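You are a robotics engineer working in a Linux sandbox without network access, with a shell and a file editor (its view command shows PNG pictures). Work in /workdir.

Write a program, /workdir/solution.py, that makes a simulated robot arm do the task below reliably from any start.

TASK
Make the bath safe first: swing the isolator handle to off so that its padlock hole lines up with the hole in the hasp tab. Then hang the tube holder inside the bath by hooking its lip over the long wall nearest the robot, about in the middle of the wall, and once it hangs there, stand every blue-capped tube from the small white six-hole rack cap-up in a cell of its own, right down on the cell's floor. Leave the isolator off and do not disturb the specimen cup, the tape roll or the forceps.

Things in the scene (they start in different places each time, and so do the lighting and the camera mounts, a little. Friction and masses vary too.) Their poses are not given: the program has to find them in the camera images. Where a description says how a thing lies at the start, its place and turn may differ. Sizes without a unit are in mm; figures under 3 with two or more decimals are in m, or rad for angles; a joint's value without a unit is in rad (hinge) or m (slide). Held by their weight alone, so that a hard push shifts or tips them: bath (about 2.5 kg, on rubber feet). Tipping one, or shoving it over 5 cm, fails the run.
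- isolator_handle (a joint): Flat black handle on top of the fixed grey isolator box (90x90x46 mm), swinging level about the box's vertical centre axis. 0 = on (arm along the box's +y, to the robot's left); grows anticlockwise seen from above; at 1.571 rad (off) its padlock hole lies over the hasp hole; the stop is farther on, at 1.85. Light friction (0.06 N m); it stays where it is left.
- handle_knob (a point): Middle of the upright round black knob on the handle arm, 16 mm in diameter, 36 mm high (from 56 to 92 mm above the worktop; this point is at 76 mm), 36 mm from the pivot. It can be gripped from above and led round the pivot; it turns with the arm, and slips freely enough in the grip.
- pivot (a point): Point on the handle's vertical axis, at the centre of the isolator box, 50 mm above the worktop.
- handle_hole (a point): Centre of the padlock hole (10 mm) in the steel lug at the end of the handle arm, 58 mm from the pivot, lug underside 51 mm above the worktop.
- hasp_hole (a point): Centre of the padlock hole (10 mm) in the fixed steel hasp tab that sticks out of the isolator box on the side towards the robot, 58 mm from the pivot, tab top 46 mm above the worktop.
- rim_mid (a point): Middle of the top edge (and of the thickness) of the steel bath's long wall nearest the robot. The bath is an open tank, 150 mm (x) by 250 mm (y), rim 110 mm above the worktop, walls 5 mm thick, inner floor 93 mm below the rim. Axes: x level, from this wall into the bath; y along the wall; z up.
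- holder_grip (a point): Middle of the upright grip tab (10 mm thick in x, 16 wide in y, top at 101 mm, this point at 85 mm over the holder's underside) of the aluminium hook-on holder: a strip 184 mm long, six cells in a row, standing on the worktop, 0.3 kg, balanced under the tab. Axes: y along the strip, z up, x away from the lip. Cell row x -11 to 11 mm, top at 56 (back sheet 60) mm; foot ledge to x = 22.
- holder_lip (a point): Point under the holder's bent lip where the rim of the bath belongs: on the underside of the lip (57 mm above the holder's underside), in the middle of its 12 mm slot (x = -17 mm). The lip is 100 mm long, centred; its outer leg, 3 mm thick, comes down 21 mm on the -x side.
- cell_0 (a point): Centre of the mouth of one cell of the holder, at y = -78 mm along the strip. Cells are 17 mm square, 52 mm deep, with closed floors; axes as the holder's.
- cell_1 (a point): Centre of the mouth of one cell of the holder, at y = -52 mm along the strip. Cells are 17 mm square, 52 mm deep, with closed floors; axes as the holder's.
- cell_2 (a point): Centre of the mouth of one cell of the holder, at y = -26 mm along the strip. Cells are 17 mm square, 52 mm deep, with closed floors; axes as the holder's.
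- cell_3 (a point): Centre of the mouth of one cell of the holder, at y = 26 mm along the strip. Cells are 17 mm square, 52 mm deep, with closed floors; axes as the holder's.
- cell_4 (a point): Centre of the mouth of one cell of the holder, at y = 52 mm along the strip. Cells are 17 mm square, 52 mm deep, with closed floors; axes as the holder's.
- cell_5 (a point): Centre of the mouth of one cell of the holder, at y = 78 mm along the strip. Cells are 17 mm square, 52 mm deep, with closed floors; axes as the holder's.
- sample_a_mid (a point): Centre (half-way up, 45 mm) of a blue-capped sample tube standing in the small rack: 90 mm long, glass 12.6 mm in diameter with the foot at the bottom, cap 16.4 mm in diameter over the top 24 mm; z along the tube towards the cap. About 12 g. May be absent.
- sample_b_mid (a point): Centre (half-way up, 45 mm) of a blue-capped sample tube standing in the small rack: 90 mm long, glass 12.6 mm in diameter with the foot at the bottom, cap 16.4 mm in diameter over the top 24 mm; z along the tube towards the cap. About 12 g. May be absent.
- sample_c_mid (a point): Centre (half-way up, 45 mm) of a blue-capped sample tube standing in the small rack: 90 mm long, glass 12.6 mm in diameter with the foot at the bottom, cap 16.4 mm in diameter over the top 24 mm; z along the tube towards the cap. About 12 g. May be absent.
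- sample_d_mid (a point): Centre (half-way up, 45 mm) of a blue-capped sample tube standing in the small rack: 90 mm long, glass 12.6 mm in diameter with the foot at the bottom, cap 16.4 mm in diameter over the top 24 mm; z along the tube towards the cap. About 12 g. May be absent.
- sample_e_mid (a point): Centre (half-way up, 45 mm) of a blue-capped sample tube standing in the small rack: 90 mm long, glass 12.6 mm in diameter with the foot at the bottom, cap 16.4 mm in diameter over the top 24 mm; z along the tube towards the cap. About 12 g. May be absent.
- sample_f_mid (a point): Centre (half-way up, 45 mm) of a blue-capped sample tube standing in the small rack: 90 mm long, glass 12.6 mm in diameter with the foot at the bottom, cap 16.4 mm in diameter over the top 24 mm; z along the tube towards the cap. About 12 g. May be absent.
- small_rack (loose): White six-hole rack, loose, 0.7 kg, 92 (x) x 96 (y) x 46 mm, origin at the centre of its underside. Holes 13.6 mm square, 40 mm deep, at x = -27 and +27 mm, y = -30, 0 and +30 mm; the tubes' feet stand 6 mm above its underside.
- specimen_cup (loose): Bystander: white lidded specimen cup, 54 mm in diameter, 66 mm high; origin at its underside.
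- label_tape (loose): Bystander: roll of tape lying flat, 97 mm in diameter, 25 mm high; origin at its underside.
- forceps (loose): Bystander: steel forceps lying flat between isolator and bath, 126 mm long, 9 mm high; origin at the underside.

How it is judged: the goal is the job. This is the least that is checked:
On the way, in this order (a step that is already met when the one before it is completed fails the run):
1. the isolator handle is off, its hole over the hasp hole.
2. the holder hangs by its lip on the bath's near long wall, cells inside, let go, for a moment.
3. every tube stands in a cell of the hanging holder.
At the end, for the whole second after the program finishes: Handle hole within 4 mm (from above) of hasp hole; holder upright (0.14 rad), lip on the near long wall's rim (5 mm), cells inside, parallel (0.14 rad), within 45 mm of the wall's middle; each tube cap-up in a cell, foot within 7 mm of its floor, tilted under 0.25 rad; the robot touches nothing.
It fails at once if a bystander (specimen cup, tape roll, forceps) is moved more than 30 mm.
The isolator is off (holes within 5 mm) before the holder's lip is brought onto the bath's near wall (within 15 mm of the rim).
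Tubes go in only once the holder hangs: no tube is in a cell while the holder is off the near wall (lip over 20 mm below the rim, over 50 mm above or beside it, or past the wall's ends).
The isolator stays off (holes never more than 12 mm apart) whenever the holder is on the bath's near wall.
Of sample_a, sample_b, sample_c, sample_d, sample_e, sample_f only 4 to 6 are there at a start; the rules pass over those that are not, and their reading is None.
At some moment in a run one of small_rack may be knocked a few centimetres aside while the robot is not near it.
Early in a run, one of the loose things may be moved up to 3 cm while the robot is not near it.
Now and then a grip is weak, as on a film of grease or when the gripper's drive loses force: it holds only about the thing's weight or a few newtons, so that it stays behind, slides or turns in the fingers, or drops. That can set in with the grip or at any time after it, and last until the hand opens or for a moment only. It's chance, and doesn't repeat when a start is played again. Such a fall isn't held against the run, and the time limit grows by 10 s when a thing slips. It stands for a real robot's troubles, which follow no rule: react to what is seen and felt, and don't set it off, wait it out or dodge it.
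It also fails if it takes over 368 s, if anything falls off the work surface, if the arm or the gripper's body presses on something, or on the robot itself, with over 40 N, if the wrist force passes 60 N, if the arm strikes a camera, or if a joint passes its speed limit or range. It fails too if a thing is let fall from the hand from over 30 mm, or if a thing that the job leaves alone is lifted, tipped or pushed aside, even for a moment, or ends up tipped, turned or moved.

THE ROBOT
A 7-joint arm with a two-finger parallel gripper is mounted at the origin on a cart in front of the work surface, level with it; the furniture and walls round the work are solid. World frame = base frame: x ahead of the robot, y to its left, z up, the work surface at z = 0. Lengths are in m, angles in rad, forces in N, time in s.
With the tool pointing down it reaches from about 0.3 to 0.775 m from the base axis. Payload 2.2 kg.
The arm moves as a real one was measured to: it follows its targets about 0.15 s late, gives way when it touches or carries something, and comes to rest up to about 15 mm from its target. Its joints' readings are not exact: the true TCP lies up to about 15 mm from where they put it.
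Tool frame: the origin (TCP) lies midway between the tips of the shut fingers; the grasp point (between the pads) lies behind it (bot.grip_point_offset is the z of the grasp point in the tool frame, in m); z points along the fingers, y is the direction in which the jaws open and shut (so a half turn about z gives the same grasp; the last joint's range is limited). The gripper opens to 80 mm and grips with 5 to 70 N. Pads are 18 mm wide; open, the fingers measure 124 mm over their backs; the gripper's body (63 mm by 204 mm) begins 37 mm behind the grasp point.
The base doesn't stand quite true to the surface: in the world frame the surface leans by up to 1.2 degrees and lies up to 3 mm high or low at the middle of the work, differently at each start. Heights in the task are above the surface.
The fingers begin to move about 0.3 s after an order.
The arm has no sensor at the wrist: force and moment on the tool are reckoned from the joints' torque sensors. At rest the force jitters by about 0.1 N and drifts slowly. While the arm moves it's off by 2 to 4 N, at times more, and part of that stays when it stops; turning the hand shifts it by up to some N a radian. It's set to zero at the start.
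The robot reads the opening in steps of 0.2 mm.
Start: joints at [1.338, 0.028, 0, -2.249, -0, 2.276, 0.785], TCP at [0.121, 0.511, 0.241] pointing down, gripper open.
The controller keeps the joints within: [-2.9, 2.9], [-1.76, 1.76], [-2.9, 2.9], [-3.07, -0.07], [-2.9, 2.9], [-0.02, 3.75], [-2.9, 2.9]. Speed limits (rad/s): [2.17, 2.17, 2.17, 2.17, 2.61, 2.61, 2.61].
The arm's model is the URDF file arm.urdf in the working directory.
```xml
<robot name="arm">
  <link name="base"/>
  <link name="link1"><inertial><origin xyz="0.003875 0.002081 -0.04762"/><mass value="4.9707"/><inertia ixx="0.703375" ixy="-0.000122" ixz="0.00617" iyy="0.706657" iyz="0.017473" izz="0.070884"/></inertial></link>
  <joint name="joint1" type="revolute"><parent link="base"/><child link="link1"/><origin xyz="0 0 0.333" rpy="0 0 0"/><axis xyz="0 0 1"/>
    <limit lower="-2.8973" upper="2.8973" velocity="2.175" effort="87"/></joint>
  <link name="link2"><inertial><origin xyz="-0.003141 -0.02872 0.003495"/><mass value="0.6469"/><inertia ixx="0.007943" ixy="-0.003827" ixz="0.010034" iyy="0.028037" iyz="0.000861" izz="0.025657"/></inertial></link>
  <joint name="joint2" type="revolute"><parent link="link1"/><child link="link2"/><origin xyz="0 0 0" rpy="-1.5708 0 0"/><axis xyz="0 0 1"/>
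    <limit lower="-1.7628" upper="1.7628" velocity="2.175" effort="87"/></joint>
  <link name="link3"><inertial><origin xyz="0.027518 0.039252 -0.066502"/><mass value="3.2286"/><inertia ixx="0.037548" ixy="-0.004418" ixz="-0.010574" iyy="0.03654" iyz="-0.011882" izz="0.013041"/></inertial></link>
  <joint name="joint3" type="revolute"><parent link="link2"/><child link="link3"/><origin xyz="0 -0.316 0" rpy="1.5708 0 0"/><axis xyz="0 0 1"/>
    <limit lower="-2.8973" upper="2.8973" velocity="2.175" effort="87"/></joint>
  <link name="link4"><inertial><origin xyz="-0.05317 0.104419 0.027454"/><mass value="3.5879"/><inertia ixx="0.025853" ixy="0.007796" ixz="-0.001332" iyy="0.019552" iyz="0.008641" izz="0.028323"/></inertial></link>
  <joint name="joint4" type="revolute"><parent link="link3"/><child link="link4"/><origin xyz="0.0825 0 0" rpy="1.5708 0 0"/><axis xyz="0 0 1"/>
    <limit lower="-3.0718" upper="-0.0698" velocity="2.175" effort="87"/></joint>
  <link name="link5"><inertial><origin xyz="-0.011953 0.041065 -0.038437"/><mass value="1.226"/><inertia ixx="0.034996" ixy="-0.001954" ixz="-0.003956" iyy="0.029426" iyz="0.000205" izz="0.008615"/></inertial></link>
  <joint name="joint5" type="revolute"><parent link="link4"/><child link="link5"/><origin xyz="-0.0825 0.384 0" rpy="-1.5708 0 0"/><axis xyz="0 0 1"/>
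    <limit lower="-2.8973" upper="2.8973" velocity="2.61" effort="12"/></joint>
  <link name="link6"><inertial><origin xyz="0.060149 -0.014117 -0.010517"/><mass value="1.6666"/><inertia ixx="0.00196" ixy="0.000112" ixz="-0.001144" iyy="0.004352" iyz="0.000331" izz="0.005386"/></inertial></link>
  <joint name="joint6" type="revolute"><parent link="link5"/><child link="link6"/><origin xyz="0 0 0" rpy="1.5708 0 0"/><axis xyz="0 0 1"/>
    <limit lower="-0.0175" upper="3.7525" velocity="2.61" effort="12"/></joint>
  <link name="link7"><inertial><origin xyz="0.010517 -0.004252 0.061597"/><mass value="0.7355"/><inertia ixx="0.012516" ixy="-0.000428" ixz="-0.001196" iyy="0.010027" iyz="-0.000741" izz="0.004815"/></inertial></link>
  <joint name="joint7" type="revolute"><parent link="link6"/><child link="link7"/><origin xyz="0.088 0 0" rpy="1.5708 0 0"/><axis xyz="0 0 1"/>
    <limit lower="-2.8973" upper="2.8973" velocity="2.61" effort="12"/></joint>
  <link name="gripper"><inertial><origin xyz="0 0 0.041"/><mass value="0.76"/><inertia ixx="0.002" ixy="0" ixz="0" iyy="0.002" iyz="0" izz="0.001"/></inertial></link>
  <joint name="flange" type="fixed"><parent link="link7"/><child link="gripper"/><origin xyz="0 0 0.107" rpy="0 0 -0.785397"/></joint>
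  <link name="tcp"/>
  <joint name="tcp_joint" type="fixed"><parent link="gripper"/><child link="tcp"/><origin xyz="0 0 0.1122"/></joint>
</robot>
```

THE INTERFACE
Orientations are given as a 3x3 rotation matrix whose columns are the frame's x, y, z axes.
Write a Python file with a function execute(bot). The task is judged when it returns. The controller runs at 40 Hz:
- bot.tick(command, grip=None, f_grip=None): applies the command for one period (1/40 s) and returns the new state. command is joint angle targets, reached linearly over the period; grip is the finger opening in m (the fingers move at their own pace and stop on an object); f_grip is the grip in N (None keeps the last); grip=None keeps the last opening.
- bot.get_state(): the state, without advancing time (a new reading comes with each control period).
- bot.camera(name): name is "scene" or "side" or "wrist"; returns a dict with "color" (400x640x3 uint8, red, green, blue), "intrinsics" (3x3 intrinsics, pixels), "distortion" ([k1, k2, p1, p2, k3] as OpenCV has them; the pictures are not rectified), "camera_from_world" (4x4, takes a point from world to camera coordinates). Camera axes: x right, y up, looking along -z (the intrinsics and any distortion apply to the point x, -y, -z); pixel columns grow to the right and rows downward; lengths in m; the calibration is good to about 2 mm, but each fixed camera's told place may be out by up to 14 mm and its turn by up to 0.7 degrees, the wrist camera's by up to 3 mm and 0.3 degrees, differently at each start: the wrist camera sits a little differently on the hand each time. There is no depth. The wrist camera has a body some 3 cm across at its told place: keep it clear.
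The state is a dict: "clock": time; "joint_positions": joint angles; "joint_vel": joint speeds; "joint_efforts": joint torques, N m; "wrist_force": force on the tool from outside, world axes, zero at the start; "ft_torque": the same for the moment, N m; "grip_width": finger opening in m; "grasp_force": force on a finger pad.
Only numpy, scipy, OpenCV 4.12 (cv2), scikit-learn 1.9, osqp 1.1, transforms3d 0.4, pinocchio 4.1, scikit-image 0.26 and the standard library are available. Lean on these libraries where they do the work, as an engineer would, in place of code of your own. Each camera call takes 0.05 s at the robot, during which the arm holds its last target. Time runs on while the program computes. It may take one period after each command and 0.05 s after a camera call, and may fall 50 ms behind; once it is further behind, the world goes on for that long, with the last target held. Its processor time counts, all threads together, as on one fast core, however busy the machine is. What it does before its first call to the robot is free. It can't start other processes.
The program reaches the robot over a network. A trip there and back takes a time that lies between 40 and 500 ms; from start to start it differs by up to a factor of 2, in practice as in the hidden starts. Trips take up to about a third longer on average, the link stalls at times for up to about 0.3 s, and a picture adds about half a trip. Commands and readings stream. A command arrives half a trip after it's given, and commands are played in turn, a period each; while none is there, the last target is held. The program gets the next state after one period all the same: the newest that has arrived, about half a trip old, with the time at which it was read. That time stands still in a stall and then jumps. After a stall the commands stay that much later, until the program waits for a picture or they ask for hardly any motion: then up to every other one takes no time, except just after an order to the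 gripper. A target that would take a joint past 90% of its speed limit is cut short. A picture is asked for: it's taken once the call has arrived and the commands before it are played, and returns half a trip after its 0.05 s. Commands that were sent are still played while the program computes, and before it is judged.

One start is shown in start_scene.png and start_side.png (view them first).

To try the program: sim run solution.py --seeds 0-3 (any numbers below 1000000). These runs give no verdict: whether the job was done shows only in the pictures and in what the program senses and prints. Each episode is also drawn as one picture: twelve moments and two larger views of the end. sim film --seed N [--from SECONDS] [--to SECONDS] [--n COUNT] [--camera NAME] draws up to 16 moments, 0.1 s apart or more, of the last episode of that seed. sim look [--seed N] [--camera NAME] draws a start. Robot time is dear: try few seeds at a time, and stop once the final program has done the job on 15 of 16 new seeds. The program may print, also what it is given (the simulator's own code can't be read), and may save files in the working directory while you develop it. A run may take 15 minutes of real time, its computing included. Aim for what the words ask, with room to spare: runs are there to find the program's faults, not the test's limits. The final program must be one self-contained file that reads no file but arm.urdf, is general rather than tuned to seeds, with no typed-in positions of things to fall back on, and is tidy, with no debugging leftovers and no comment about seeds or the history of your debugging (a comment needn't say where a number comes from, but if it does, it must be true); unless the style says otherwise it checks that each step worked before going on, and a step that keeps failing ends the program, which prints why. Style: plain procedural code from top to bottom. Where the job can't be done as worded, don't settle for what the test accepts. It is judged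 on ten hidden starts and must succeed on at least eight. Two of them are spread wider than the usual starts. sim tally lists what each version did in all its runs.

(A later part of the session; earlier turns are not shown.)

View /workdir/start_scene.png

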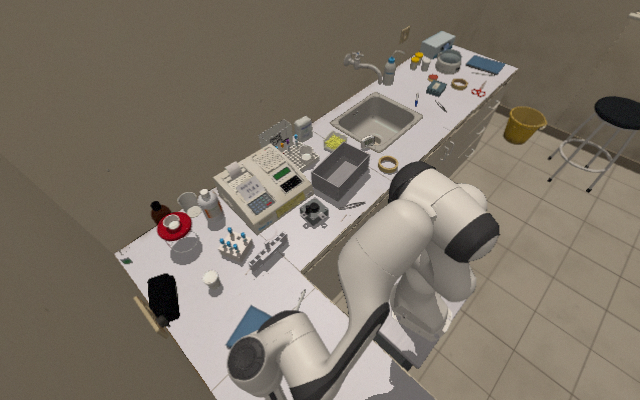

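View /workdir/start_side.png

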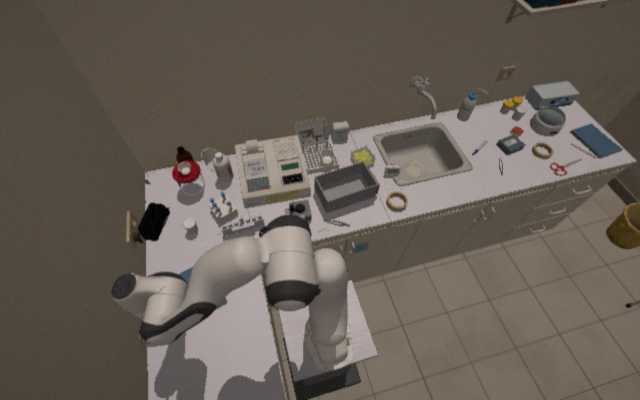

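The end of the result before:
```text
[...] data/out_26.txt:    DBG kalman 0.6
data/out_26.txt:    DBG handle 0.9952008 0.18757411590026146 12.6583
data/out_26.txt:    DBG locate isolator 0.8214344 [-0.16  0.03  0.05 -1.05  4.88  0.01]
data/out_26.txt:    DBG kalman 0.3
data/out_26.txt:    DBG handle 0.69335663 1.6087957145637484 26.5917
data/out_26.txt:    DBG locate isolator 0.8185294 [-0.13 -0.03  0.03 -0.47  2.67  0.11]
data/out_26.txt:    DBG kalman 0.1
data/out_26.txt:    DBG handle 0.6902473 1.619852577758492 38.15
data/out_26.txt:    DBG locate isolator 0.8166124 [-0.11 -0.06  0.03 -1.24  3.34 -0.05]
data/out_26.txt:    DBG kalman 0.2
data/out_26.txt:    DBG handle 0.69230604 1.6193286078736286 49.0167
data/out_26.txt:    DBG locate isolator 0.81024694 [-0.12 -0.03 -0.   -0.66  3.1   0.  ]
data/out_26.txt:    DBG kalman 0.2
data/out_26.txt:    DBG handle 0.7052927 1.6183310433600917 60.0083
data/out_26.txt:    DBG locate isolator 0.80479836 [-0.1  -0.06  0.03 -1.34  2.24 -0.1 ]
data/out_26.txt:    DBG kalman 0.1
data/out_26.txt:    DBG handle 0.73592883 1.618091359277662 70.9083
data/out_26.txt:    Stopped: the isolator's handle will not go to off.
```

```bash
cd /workdir && cat > /tmp/k.py <<'E'
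import sys; sys.path.insert(0,'/workdir/dev')
from ov import *
from plot import plot
log,pics,fits=load(sys.argv[1])
for i,p in enumerate(pics): print(i,p['i'],p['stack'][:2],p['s']['clock'])
n=[i for i,p in enumerate(pics) if 'read_isolator' in p['stack']]
a,b=pics[n[1]]['i'],pics[n[2]]['i']
if len(sys.argv)>2: a,b=pics[n[0]]['i'],pics[n[1]]['i']
p=pics[n[2]];bel=p['belief'];iso=p['places']['isolator']
t=np.array([l[1]['clock'] for l in log[a:b]])
T=[inv(iso)@tool_pose(bel,np.array(l[1]['joint_positions'])) for l in log[a:b]]
P=np.array([x[:3,3] for x in T])*1e3
F=np.array([l[1]['wrist_force'] for l in log[a:b]])@iso[:3,:3]
m=P[:,2]<112
plot([('ang',[(t[m],np.arctan2(-P[m,0],P[m,1]))]),('rad',[(t[m],np.hypot(P[m,0],P[m,1]))]),('z',[(t[m],P[m,2])]),('F',[(t[m],F[m,i]) for i in range(3)]),('w',[(t[m],np.array([l[1]['grip_width'] for l in log[a:b]])[m])]),('yaw',[(t[m],np.array([yaw_of(x) for x in T])[m])])],'/tmp/p.png',H=150)
E
python3 /tmp/k.py 26; python3 dev/ov.py 10 "[4,5,6,7,8]" HANDLE 3
```

View /tmp/p.png

View /tmp/a.png

```text
0 0 ['look', 'calibrate_mount'] 0.1333
1 103 ['look', 'sweep'] 2.8917
2 192 ['look', 'sweep'] 5.3
3 281 ['look', 'sweep'] 7.7083
4 382 ['look', 'read_isolator'] 12.6333
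5 928 ['look', 'read_isolator'] 26.5667
6 1373 ['look', 'read_isolator'] 38.125
7 1793 ['look', 'read_isolator'] 48.9917
8 2213 ['look', 'read_isolator'] 59.9833
9 2633 ['look', 'read_isolator'] 70.8833
```

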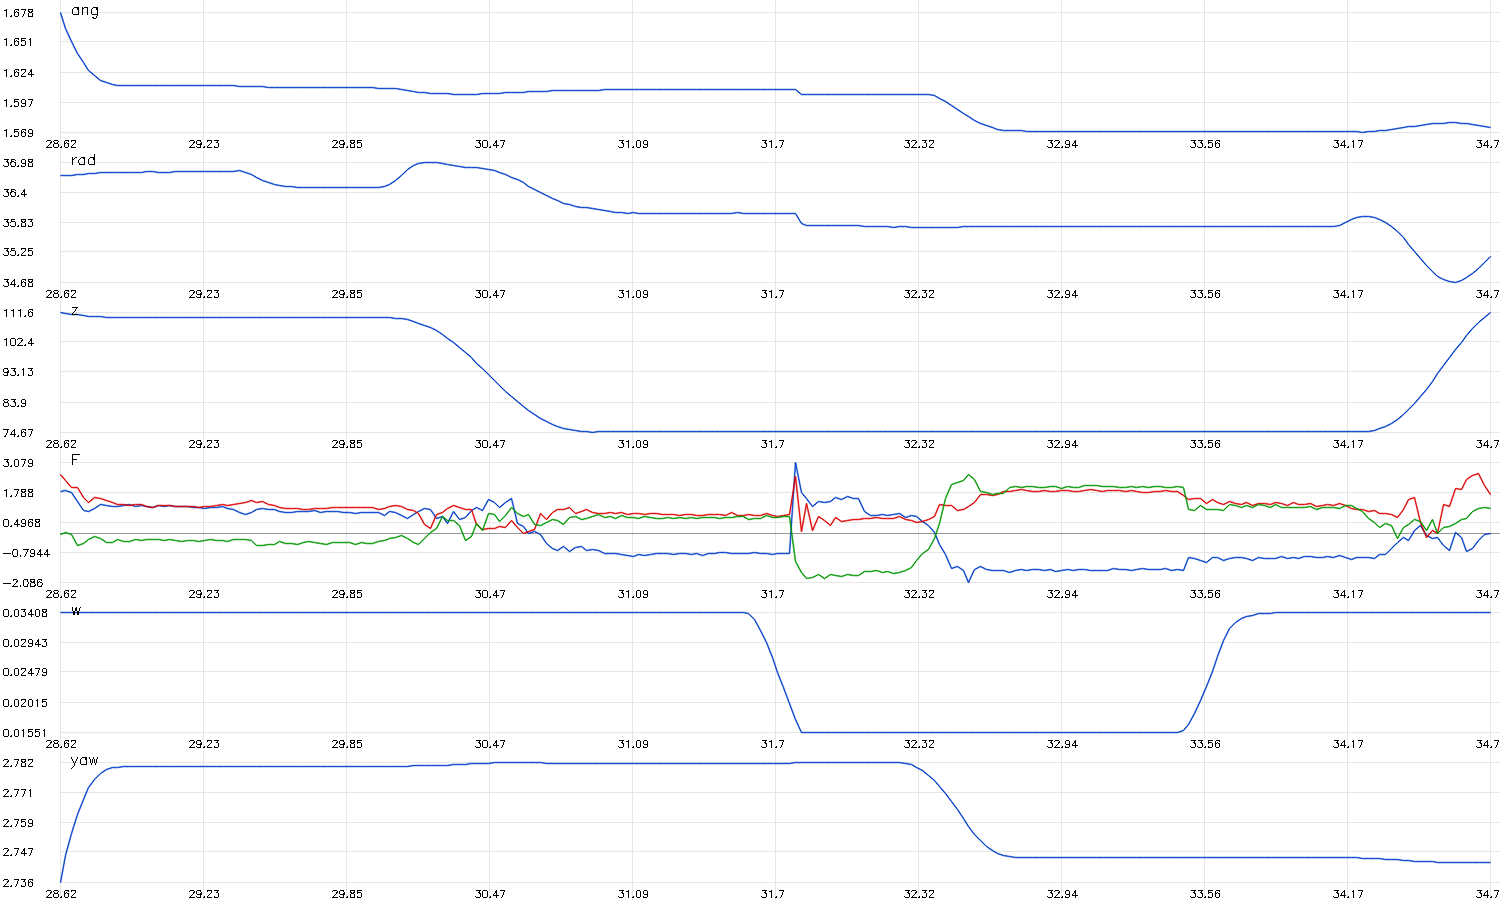

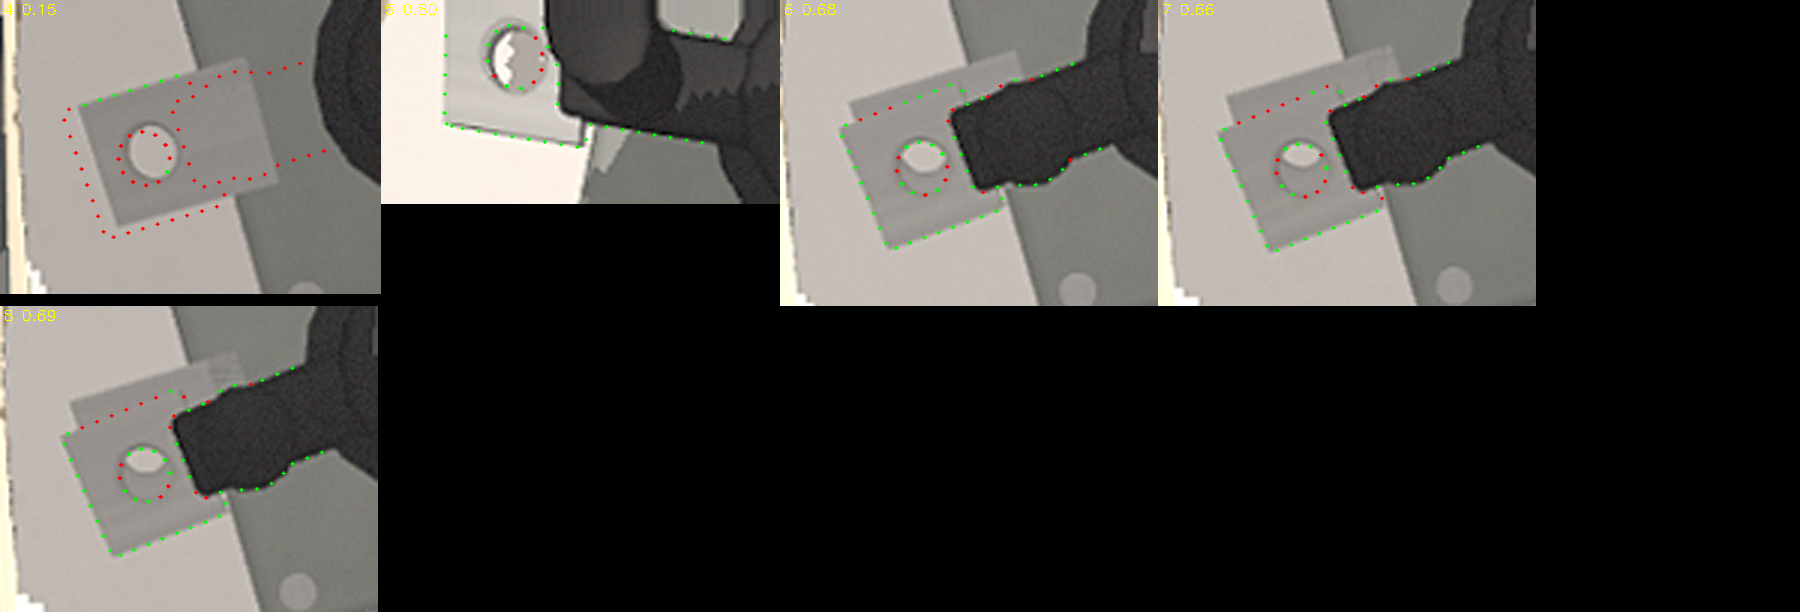

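```bash
cd /workdir && grep -e pads -e handle data/out_{1,11,12,17,20,21,23,25,27}.txt; cat > /tmp/k2.py <<'E'
import sys; sys.path.insert(0,'/workdir/dev')
from ov import *
for s in (6,10,26,17,21,27):
    log,pics,fits=load(s)
    print(s,pics[0]['mount'][:3,3]*1e3,pin.log3(pics[0]['mount'][:3,:3]))
    for i in (1,4,5,8,len(pics)-1):
        p=pics[i];m=inv(fk(p['q']))@inv(p['camera_from_world'])@np.diag([1.,-1,-1,1])
        print('  ',i,p['belief'][:16]*1e3,apart(p['mount'],m)*1e3)
E
python3 /tmp/k2.py; python3 dev/show.py data/run_10.pkl "[0,4,5,6]"
```

View /tmp/a.png

```text
data/out_1.txt:    DBG pads 0.66557974 [-1.28 -1.7  -0.96  2.14 -0.44 -0.46]
data/out_1.txt:    DBG handle 0.86781776 0.1915820374182496 12.6
data/out_1.txt:    DBG handle 0.7741594 1.5766619834556617 24.6083
data/out_11.txt:    DBG pads 0.9378531 [-2.56  1.02  0.21 -0.57 -1.24  3.21]
data/out_11.txt:    DBG handle 0.8675331 0.3322070020164822 13.8583
data/out_11.txt:    DBG handle 0.69379574 1.5688679506463163 26.1083
data/out_12.txt:    DBG pads 0.9033154 [ 0.75  0.16 -2.14  1.42 -0.59  1.2 ]
data/out_12.txt:    DBG handle 0.84177965 0.10222057226539023 13.4667
data/out_12.txt:    DBG handle 0.76953965 1.5716393556469923 27.05
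data/out_17.txt:    DBG pads 0.77789736 [ 1.53 -0.28 -2.27 -1.93 -0.96  3.74]
data/out_17.txt:    DBG handle 0.92329323 0.2524677552742526 13.0583
data/out_17.txt:    DBG handle 0.70152426 1.592095533127455 25.5167
data/out_20.txt:    DBG pads 0.9289356 [ 0.04  0.47 -1.52  2.55 -2.26  0.15]
data/out_20.txt:    DBG handle 0.79007596 0.05362429286039405 13.65
data/out_20.txt:    DBG handle 0.63916683 1.5878900211346483 27.6583
data/out_21.txt:    DBG pads 0.90160567 [ 0.76  0.27 -1.24 -0.01 -0.48  1.9 ]
data/out_21.txt:    DBG handle 0.6544521 0.3320595513374793 11.3917
data/out_21.txt:    DBG handle 0.74308294 1.6032429297797246 24.2167
data/out_21.txt:    DBG handle 0.72871166 1.5815638627028548 36.0333
data/out_23.txt:    DBG pads 0.91568565 [-0.61  0.52 -3.   -1.1  -0.74  2.71]
data/out_23.txt:    DBG handle 0.8185283 0.25226550387526897 14.0417
data/out_23.txt:    DBG handle 0.69999075 1.5722059407625295 28.825
data/out_25.txt:    DBG pads 0.6614747 [-1.63 -1.46 -0.68  2.79  1.14 -2.01]
data/out_25.txt:    DBG handle 0.8450172 0.043191711917364164 12.4667
data/out_25.txt:    DBG handle 0.4134381 1.6081194755714243 24.725
data/out_25.txt:    DBG handle 0.64967895 1.587437446944817 37.3417
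data/out_27.txt:    DBG pads 0.78163904 [-0.22  1.94  0.52 -0.79 -0.79  1.95]
data/out_27.txt:    DBG handle 0.93806404 0.09474307339601318 13.0083
data/out_27.txt:    DBG handle 0.7435701 1.5992659873999546 26.55
data/out_27.txt:    DBG handle 0.730224 1.583593462287724 38.5583
6 [ 72.56 -21.72 -91.78] [-0.27 -0.27  1.55]
   1 [ 0.    0.    0.    0.    0.    0.    0.   -1.22 -0.92  2.28  0.55  0.05  0.46  0.    0.    0.  ] [ 0. -0.  0.  0.  0.  0.]
   4 [  0.     1.08  -2.92  -7.05   7.9   -5.14   8.34  -1.02  -0.83   2.19   1.6   -1.58   0.76 -11.25  -3.25 -15.51] [-0.    0.    0.   -0.01 -0.01 -0.  ]
   5 [ -0.    -0.56  -1.03  -7.94   9.08  -6.93  10.83  -1.05  -0.85   2.25   0.83  -0.78   0.88 -11.76  -3.05 -16.65] [-0.    0.    0.   -0.01 -0.01 -0.  ]
   8 [ -0.    -0.55  -0.97  -8.5    9.54  -5.83  11.43  -1.1   -0.86   2.28   0.62  -0.35   0.91 -11.74  -2.65 -17.09] [-0.    0.    0.   -0.01 -0.01  0.  ]
   9 [ -0.    -0.55  -0.92  -8.52   9.64  -5.65  11.45  -1.11  -0.87   2.28   0.59  -0.27   0.91 -11.78  -2.57 -17.15] [ 0.    0.   -0.   -0.01 -0.    0.  ]
10 [ 72.56 -21.71 -91.78] [-0.27 -0.27  1.55]
   1 [ 0.    0.    0.    0.    0.    0.    0.    0.1  -0.12  3.15  0.38  0.35  1.78  0.    0.    0.  ] [-0. -0.  0.  0.  0. -0.]
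   4 [  0.     3.02  -0.74  -5.23   9.1   -5.87   6.55   0.26  -0.06   3.08   1.09  -1.07   1.94  -4.66  -8.05 -14.1 ] [-0.    0.    0.   -0.01 -0.   -0.  ]
   5 [ -0.     4.06  17.23  -1.07  11.59  -9.87   5.47   0.32  -0.11   3.     2.03  -0.1    2.18  -6.25  -8.11 -14.87] [-0.    0.    0.   -0.01 -0.01  0.  ]
   8 [ -0.     1.92  21.3    4.83  15.57 -14.52  20.46   0.31  -0.39   2.59   3.93   1.     3.6   -6.77  -7.25  -8.37] [-0.    0.    0.   -0.01 -0.01  0.  ]
   10 [ -0.     2.13  21.77   4.97  15.67 -13.77  20.8    0.27  -0.45   2.58   3.73   1.15   3.65  -6.98  -6.96  -8.65] [-0.    0.    0.   -0.01 -0.01 -0.  ]
26 [ 72.57 -21.71 -91.78] [-0.27 -0.27  1.55]
   1 [ 0.    0.    0.    0.    0.    0.    0.    0.15 -2.64  0.31  0.71  0.07 -1.47  0.    0.    0.  ] [ 0.   -0.   -0.    0.01 -0.    0.  ]
   4 [-0.    6.52 -1.72 -3.06  6.22 -4.3   3.55  0.24 -2.63  0.28  0.87 -0.63 -1.33  0.55  9.16 -6.01] [-0.    0.   -0.   -0.01 -0.   -0.01]
   5 [-0.    7.82  0.69 -2.84  6.47 -2.26  4.24  0.23 -2.59  0.22  1.88 -0.81 -1.3   1.23  9.03 -4.82] [-0.    0.    0.   -0.01 -0.01 -0.01]
   8 [-0.    7.44  1.01 -2.63  7.32 -1.18  4.81  0.18 -2.62  0.25  1.64 -0.41 -1.26  1.04  9.42 -4.21] [-0.    0.    0.   -0.   -0.01 -0.  ]
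   9 [-0.    7.35  1.11 -2.61  7.51 -0.94  4.88  0.17 -2.62  0.25  1.59 -0.31 -1.26  1.    9.52 -4.1 ] [-0.    0.    0.   -0.   -0.01  0.  ]
Traceback (most recent call last):
  File "/tmp/k2.py", line 5, in <module>
    print(s,pics[0]['mount'][:3,3]*1e3,pin.log3(pics[0]['mount'][:3,:3]))
            ~~~~~~~^^^^^^^^^
KeyError: 'mount'
```

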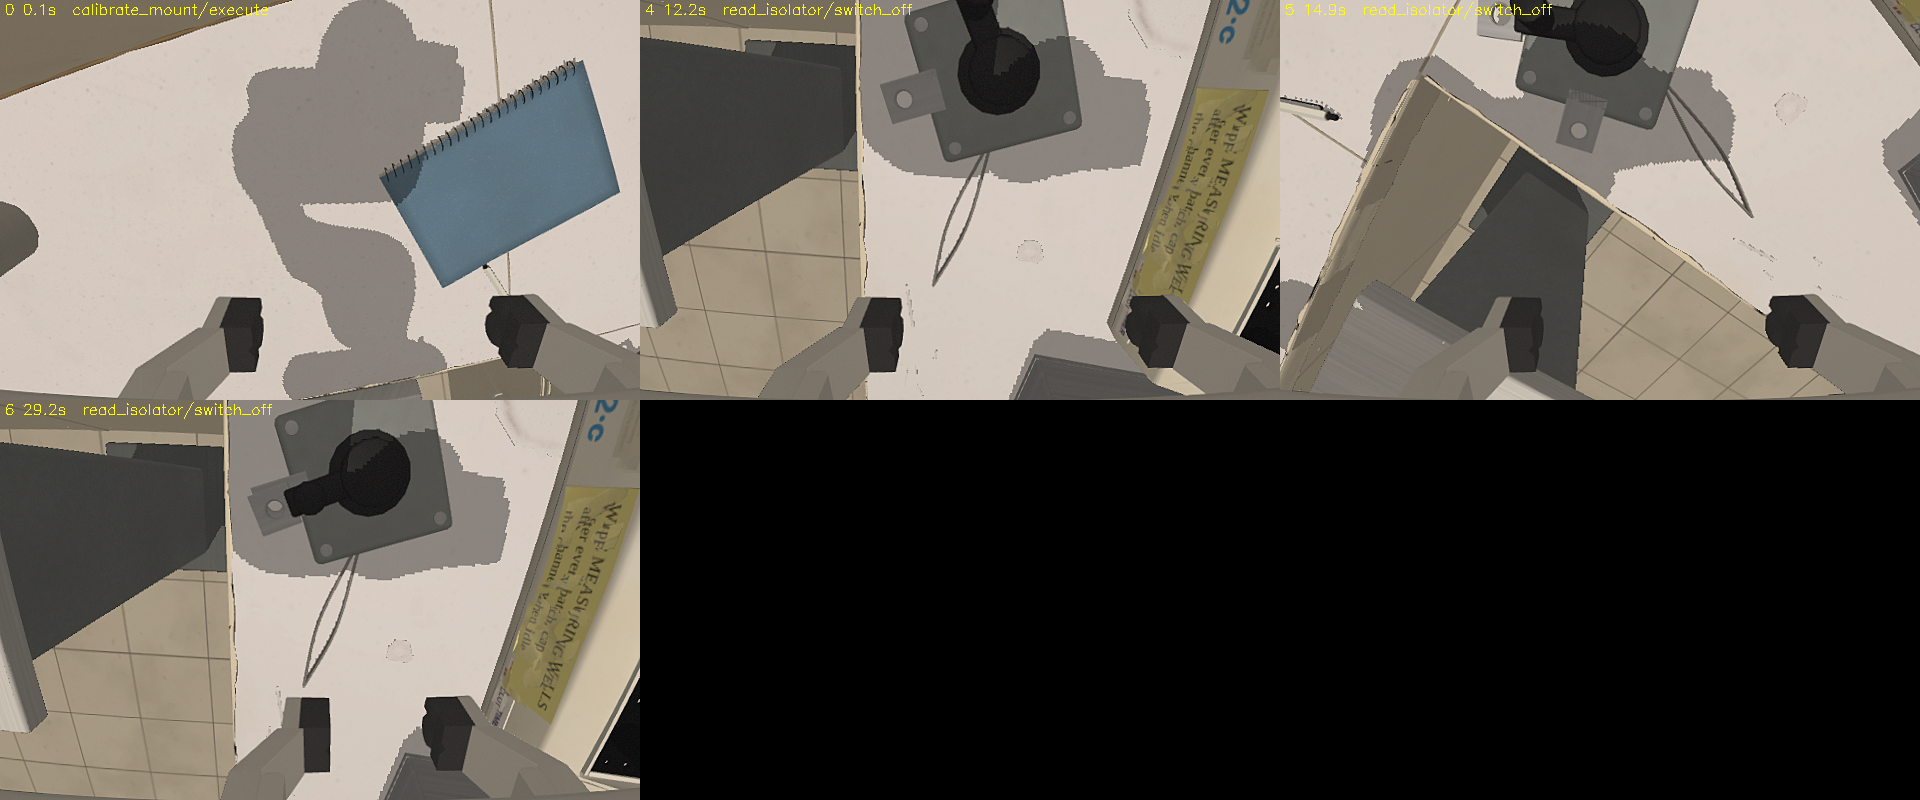

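```bash
cd /workdir && cat > /tmp/k3.py <<'E'
import sys; sys.path.insert(0,'/workdir/dev')
from ov import *
ims=[]
for s in (10,6,26):
    log,pics,fits=load(s)
    v=view_of(pics[0]);f=fits[0]
    v.finger = [box(-10, 10, -1, 2.6, -21, -1, **BLACK)]
    half = v.opening / 2 / MM
    pads = [box(x, 8.6, *sorted((side * (half + 2.5), side * (half + thick))), -17.3, z, step=1, **BLACK)
            for side in (-1, 1) for x, thick, z in ((8.59, 9.1, -2.4), (-8.6, 7.75, -17.29))]
    for crop in ((210,285,310,400),(480,285,600,400)):
        ims.append(overlay(v,[(pads,f['pose'],[],'all')],f=5,crop=crop,txt=str(s)))
sheet(ims,'/tmp/a.png')
E
python3 /tmp/k3.py
```

View /tmp/a.png

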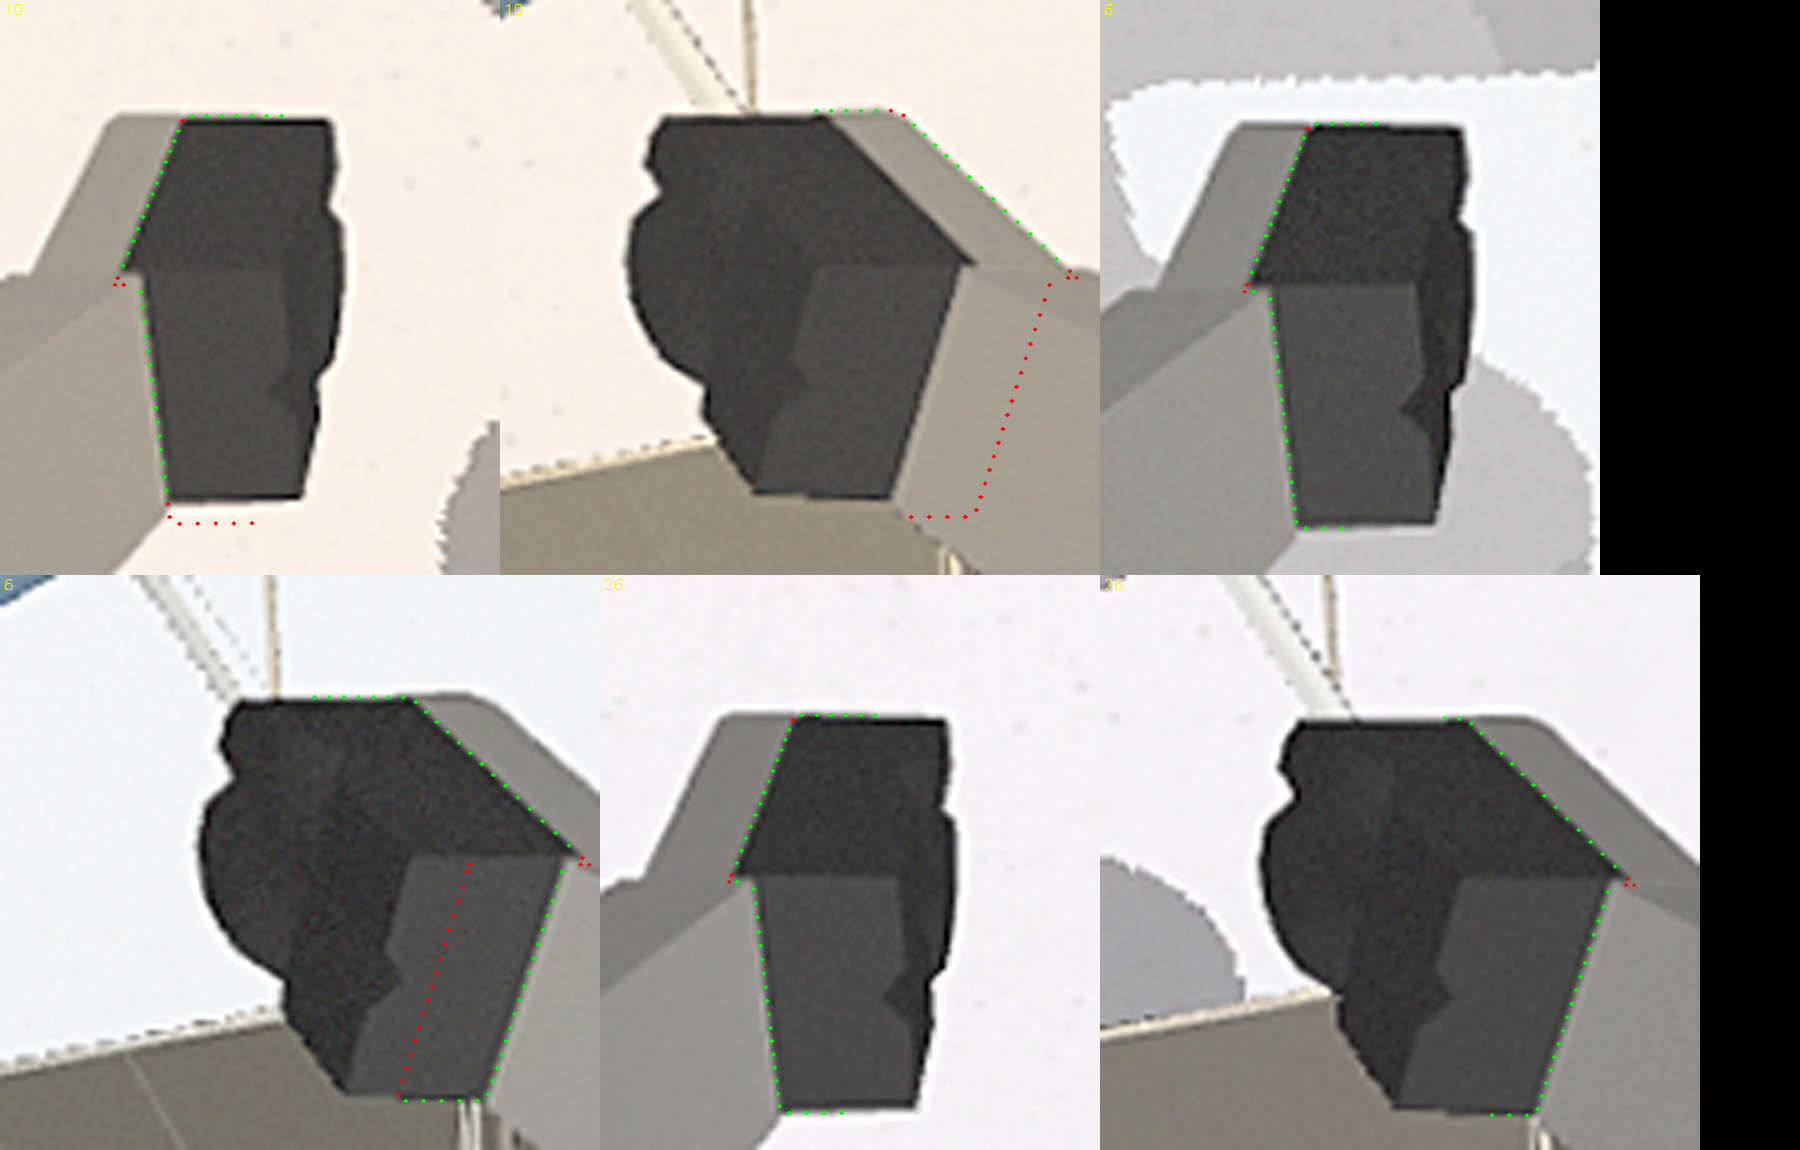

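```bash
cd /workdir && cat > /tmp/k3.py <<'E'
import sys,time; sys.path.insert(0,'/workdir/dev')
from ov import *
ims=[]
for s in (10,6,26,0,1,11,12,17,20,21,23,25,27):
    log,pics,fits=load(s)
    p=dict(pics[0]);p.setdefault('mount',None);p['belief']=np.zeros(22);p.setdefault('places',{});p.setdefault('hung',None);p.setdefault('q',np.array(p['s']['joint_positions']));p.setdefault('opening',p['s']['grip_width'])
    v=view_of(p)
    v.finger = [box(-10, 10, -9, 2, -21, -1, **BLACK)]
    half = v.opening / 2 / MM
    pads = [box(x, 8.6, *sorted((side * (half -3), side * (half + thick))), -17.3, z, step=1, **BLACK)
            for side in (-1, 1) for x, thick, z in ((8.59, 9.1, -2.4), (-8.6, 7.75, -17.29))]
    t=time.time()
    fs=[fit(v, pads, v.tool@frame(0,y*MM,z*MM), np.array([3 * MM] * 3 + [0.006] * 3), reach=9, channel="all") for y in (-2,0,2) for z in (-2.5,0,2.5)]
    f=best_of(fs)
    print(s,round(time.time()-t,2),np.array([x.score for x in fs]),apart(v.tool,f.pose)*1e3,np.sqrt(np.diag(inv(f.information)))*1e3)
    if s in (10,6,25):
      for crop in ((210,285,310,400),(480,285,600,400)):
        ims.append(overlay(v,[(pads,f.pose,[],'all')],f=5,crop=crop,txt=str(s)))
sheet(ims,'/tmp/a.png')
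E
python3 /tmp/k3.py
```

View /tmp/a.png

```text
10 0.11 [0.93 0.92 0.93 0.58 0.59 0.23 0.58 0.59 0.24] [-2.12 -1.52  0.95  1.67 -1.33 -1.46] [0.1  0.05 0.13 3.82 5.45 3.11]
6 0.14 [0.52 0.36 0.13 0.93 0.93 0.26 0.93 0.93 0.93] [-0.12  1.26 -2.58  1.72 -1.36  0.51] [0.09 0.04 0.09 3.32 4.87 2.96]
26 0.12 [0.94 0.94 0.3  0.94 0.94 0.14 0.61 0.37 0.37] [-2.51 -0.21 -1.31  0.74 -1.28  3.6 ] [0.1  0.04 0.09 3.35 4.97 3.1 ]
0 0.13 [0.54 0.54 0.09 0.93 0.94 0.94 0.93 0.93 0.35] [-1.76  1.37 -1.27  4.06 -1.96 -0.44] [0.1  0.04 0.09 3.36 4.95 3.05]
1 0.21 [0.93 0.94 0.94 0.58 0.94 0.35 0.33 0.33 0.27] [-1.29 -1.7  -0.94  1.56 -0.33 -0.81] [0.09 0.04 0.08 3.23 4.99 2.93]
11 0.2 [0.52 0.52 0.13 0.93 0.93 0.93 0.44 0.93 0.93] [-2.57  1.02  0.22 -1.06 -1.32  2.95] [0.1  0.04 0.09 3.43 5.02 3.09]
12 0.12 [0.91 0.91 0.92 0.91 0.91 0.92 0.91 0.91 0.91] [ 0.75  0.16 -2.13  1.25 -0.72  0.9 ] [0.09 0.04 0.09 3.35 4.93 2.91]
17 0.13 [0.91 0.91 0.91 0.91 0.91 0.91 0.91 0.91 0.57] [ 1.52 -0.28 -2.26 -2.33 -0.91  3.52] [0.09 0.04 0.08 3.37 4.95 2.9 ]
20 0.22 [0.53 0.92 0.92 0.92 0.92 0.92 0.92 0.92 0.92] [ 0.04  0.47 -1.51  2.45 -2.23 -0.02] [0.09 0.04 0.09 3.36 4.91 2.96]
21 0.22 [0.9  0.89 0.89 0.9  0.89 0.89 0.89 0.89 0.89] [ 0.75  0.27 -1.24 -0.14 -0.51  1.77] [0.09 0.04 0.09 3.44 4.95 2.9 ]
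23 0.21 [0.92 0.92 0.92 0.92 0.92 0.92 0.92 0.92 0.92] [-0.61  0.52 -2.99 -1.32 -0.79  2.6 ] [0.09 0.04 0.08 3.27 4.96 2.97]
25 0.22 [0.94 0.93 0.94 0.61 0.93 0.36 0.6  0.31 0.28] [-1.64 -1.46 -0.68  2.34  0.72 -2.08] [0.09 0.04 0.08 3.36 5.03 3.01]
27 0.22 [0.54 0.54 0.4  0.93 0.93 0.93 0.93 0.93 0.93] [-0.22  1.94  0.51 -0.82 -0.82  1.84] [0.1  0.04 0.1  3.55 4.92 3.02]
```

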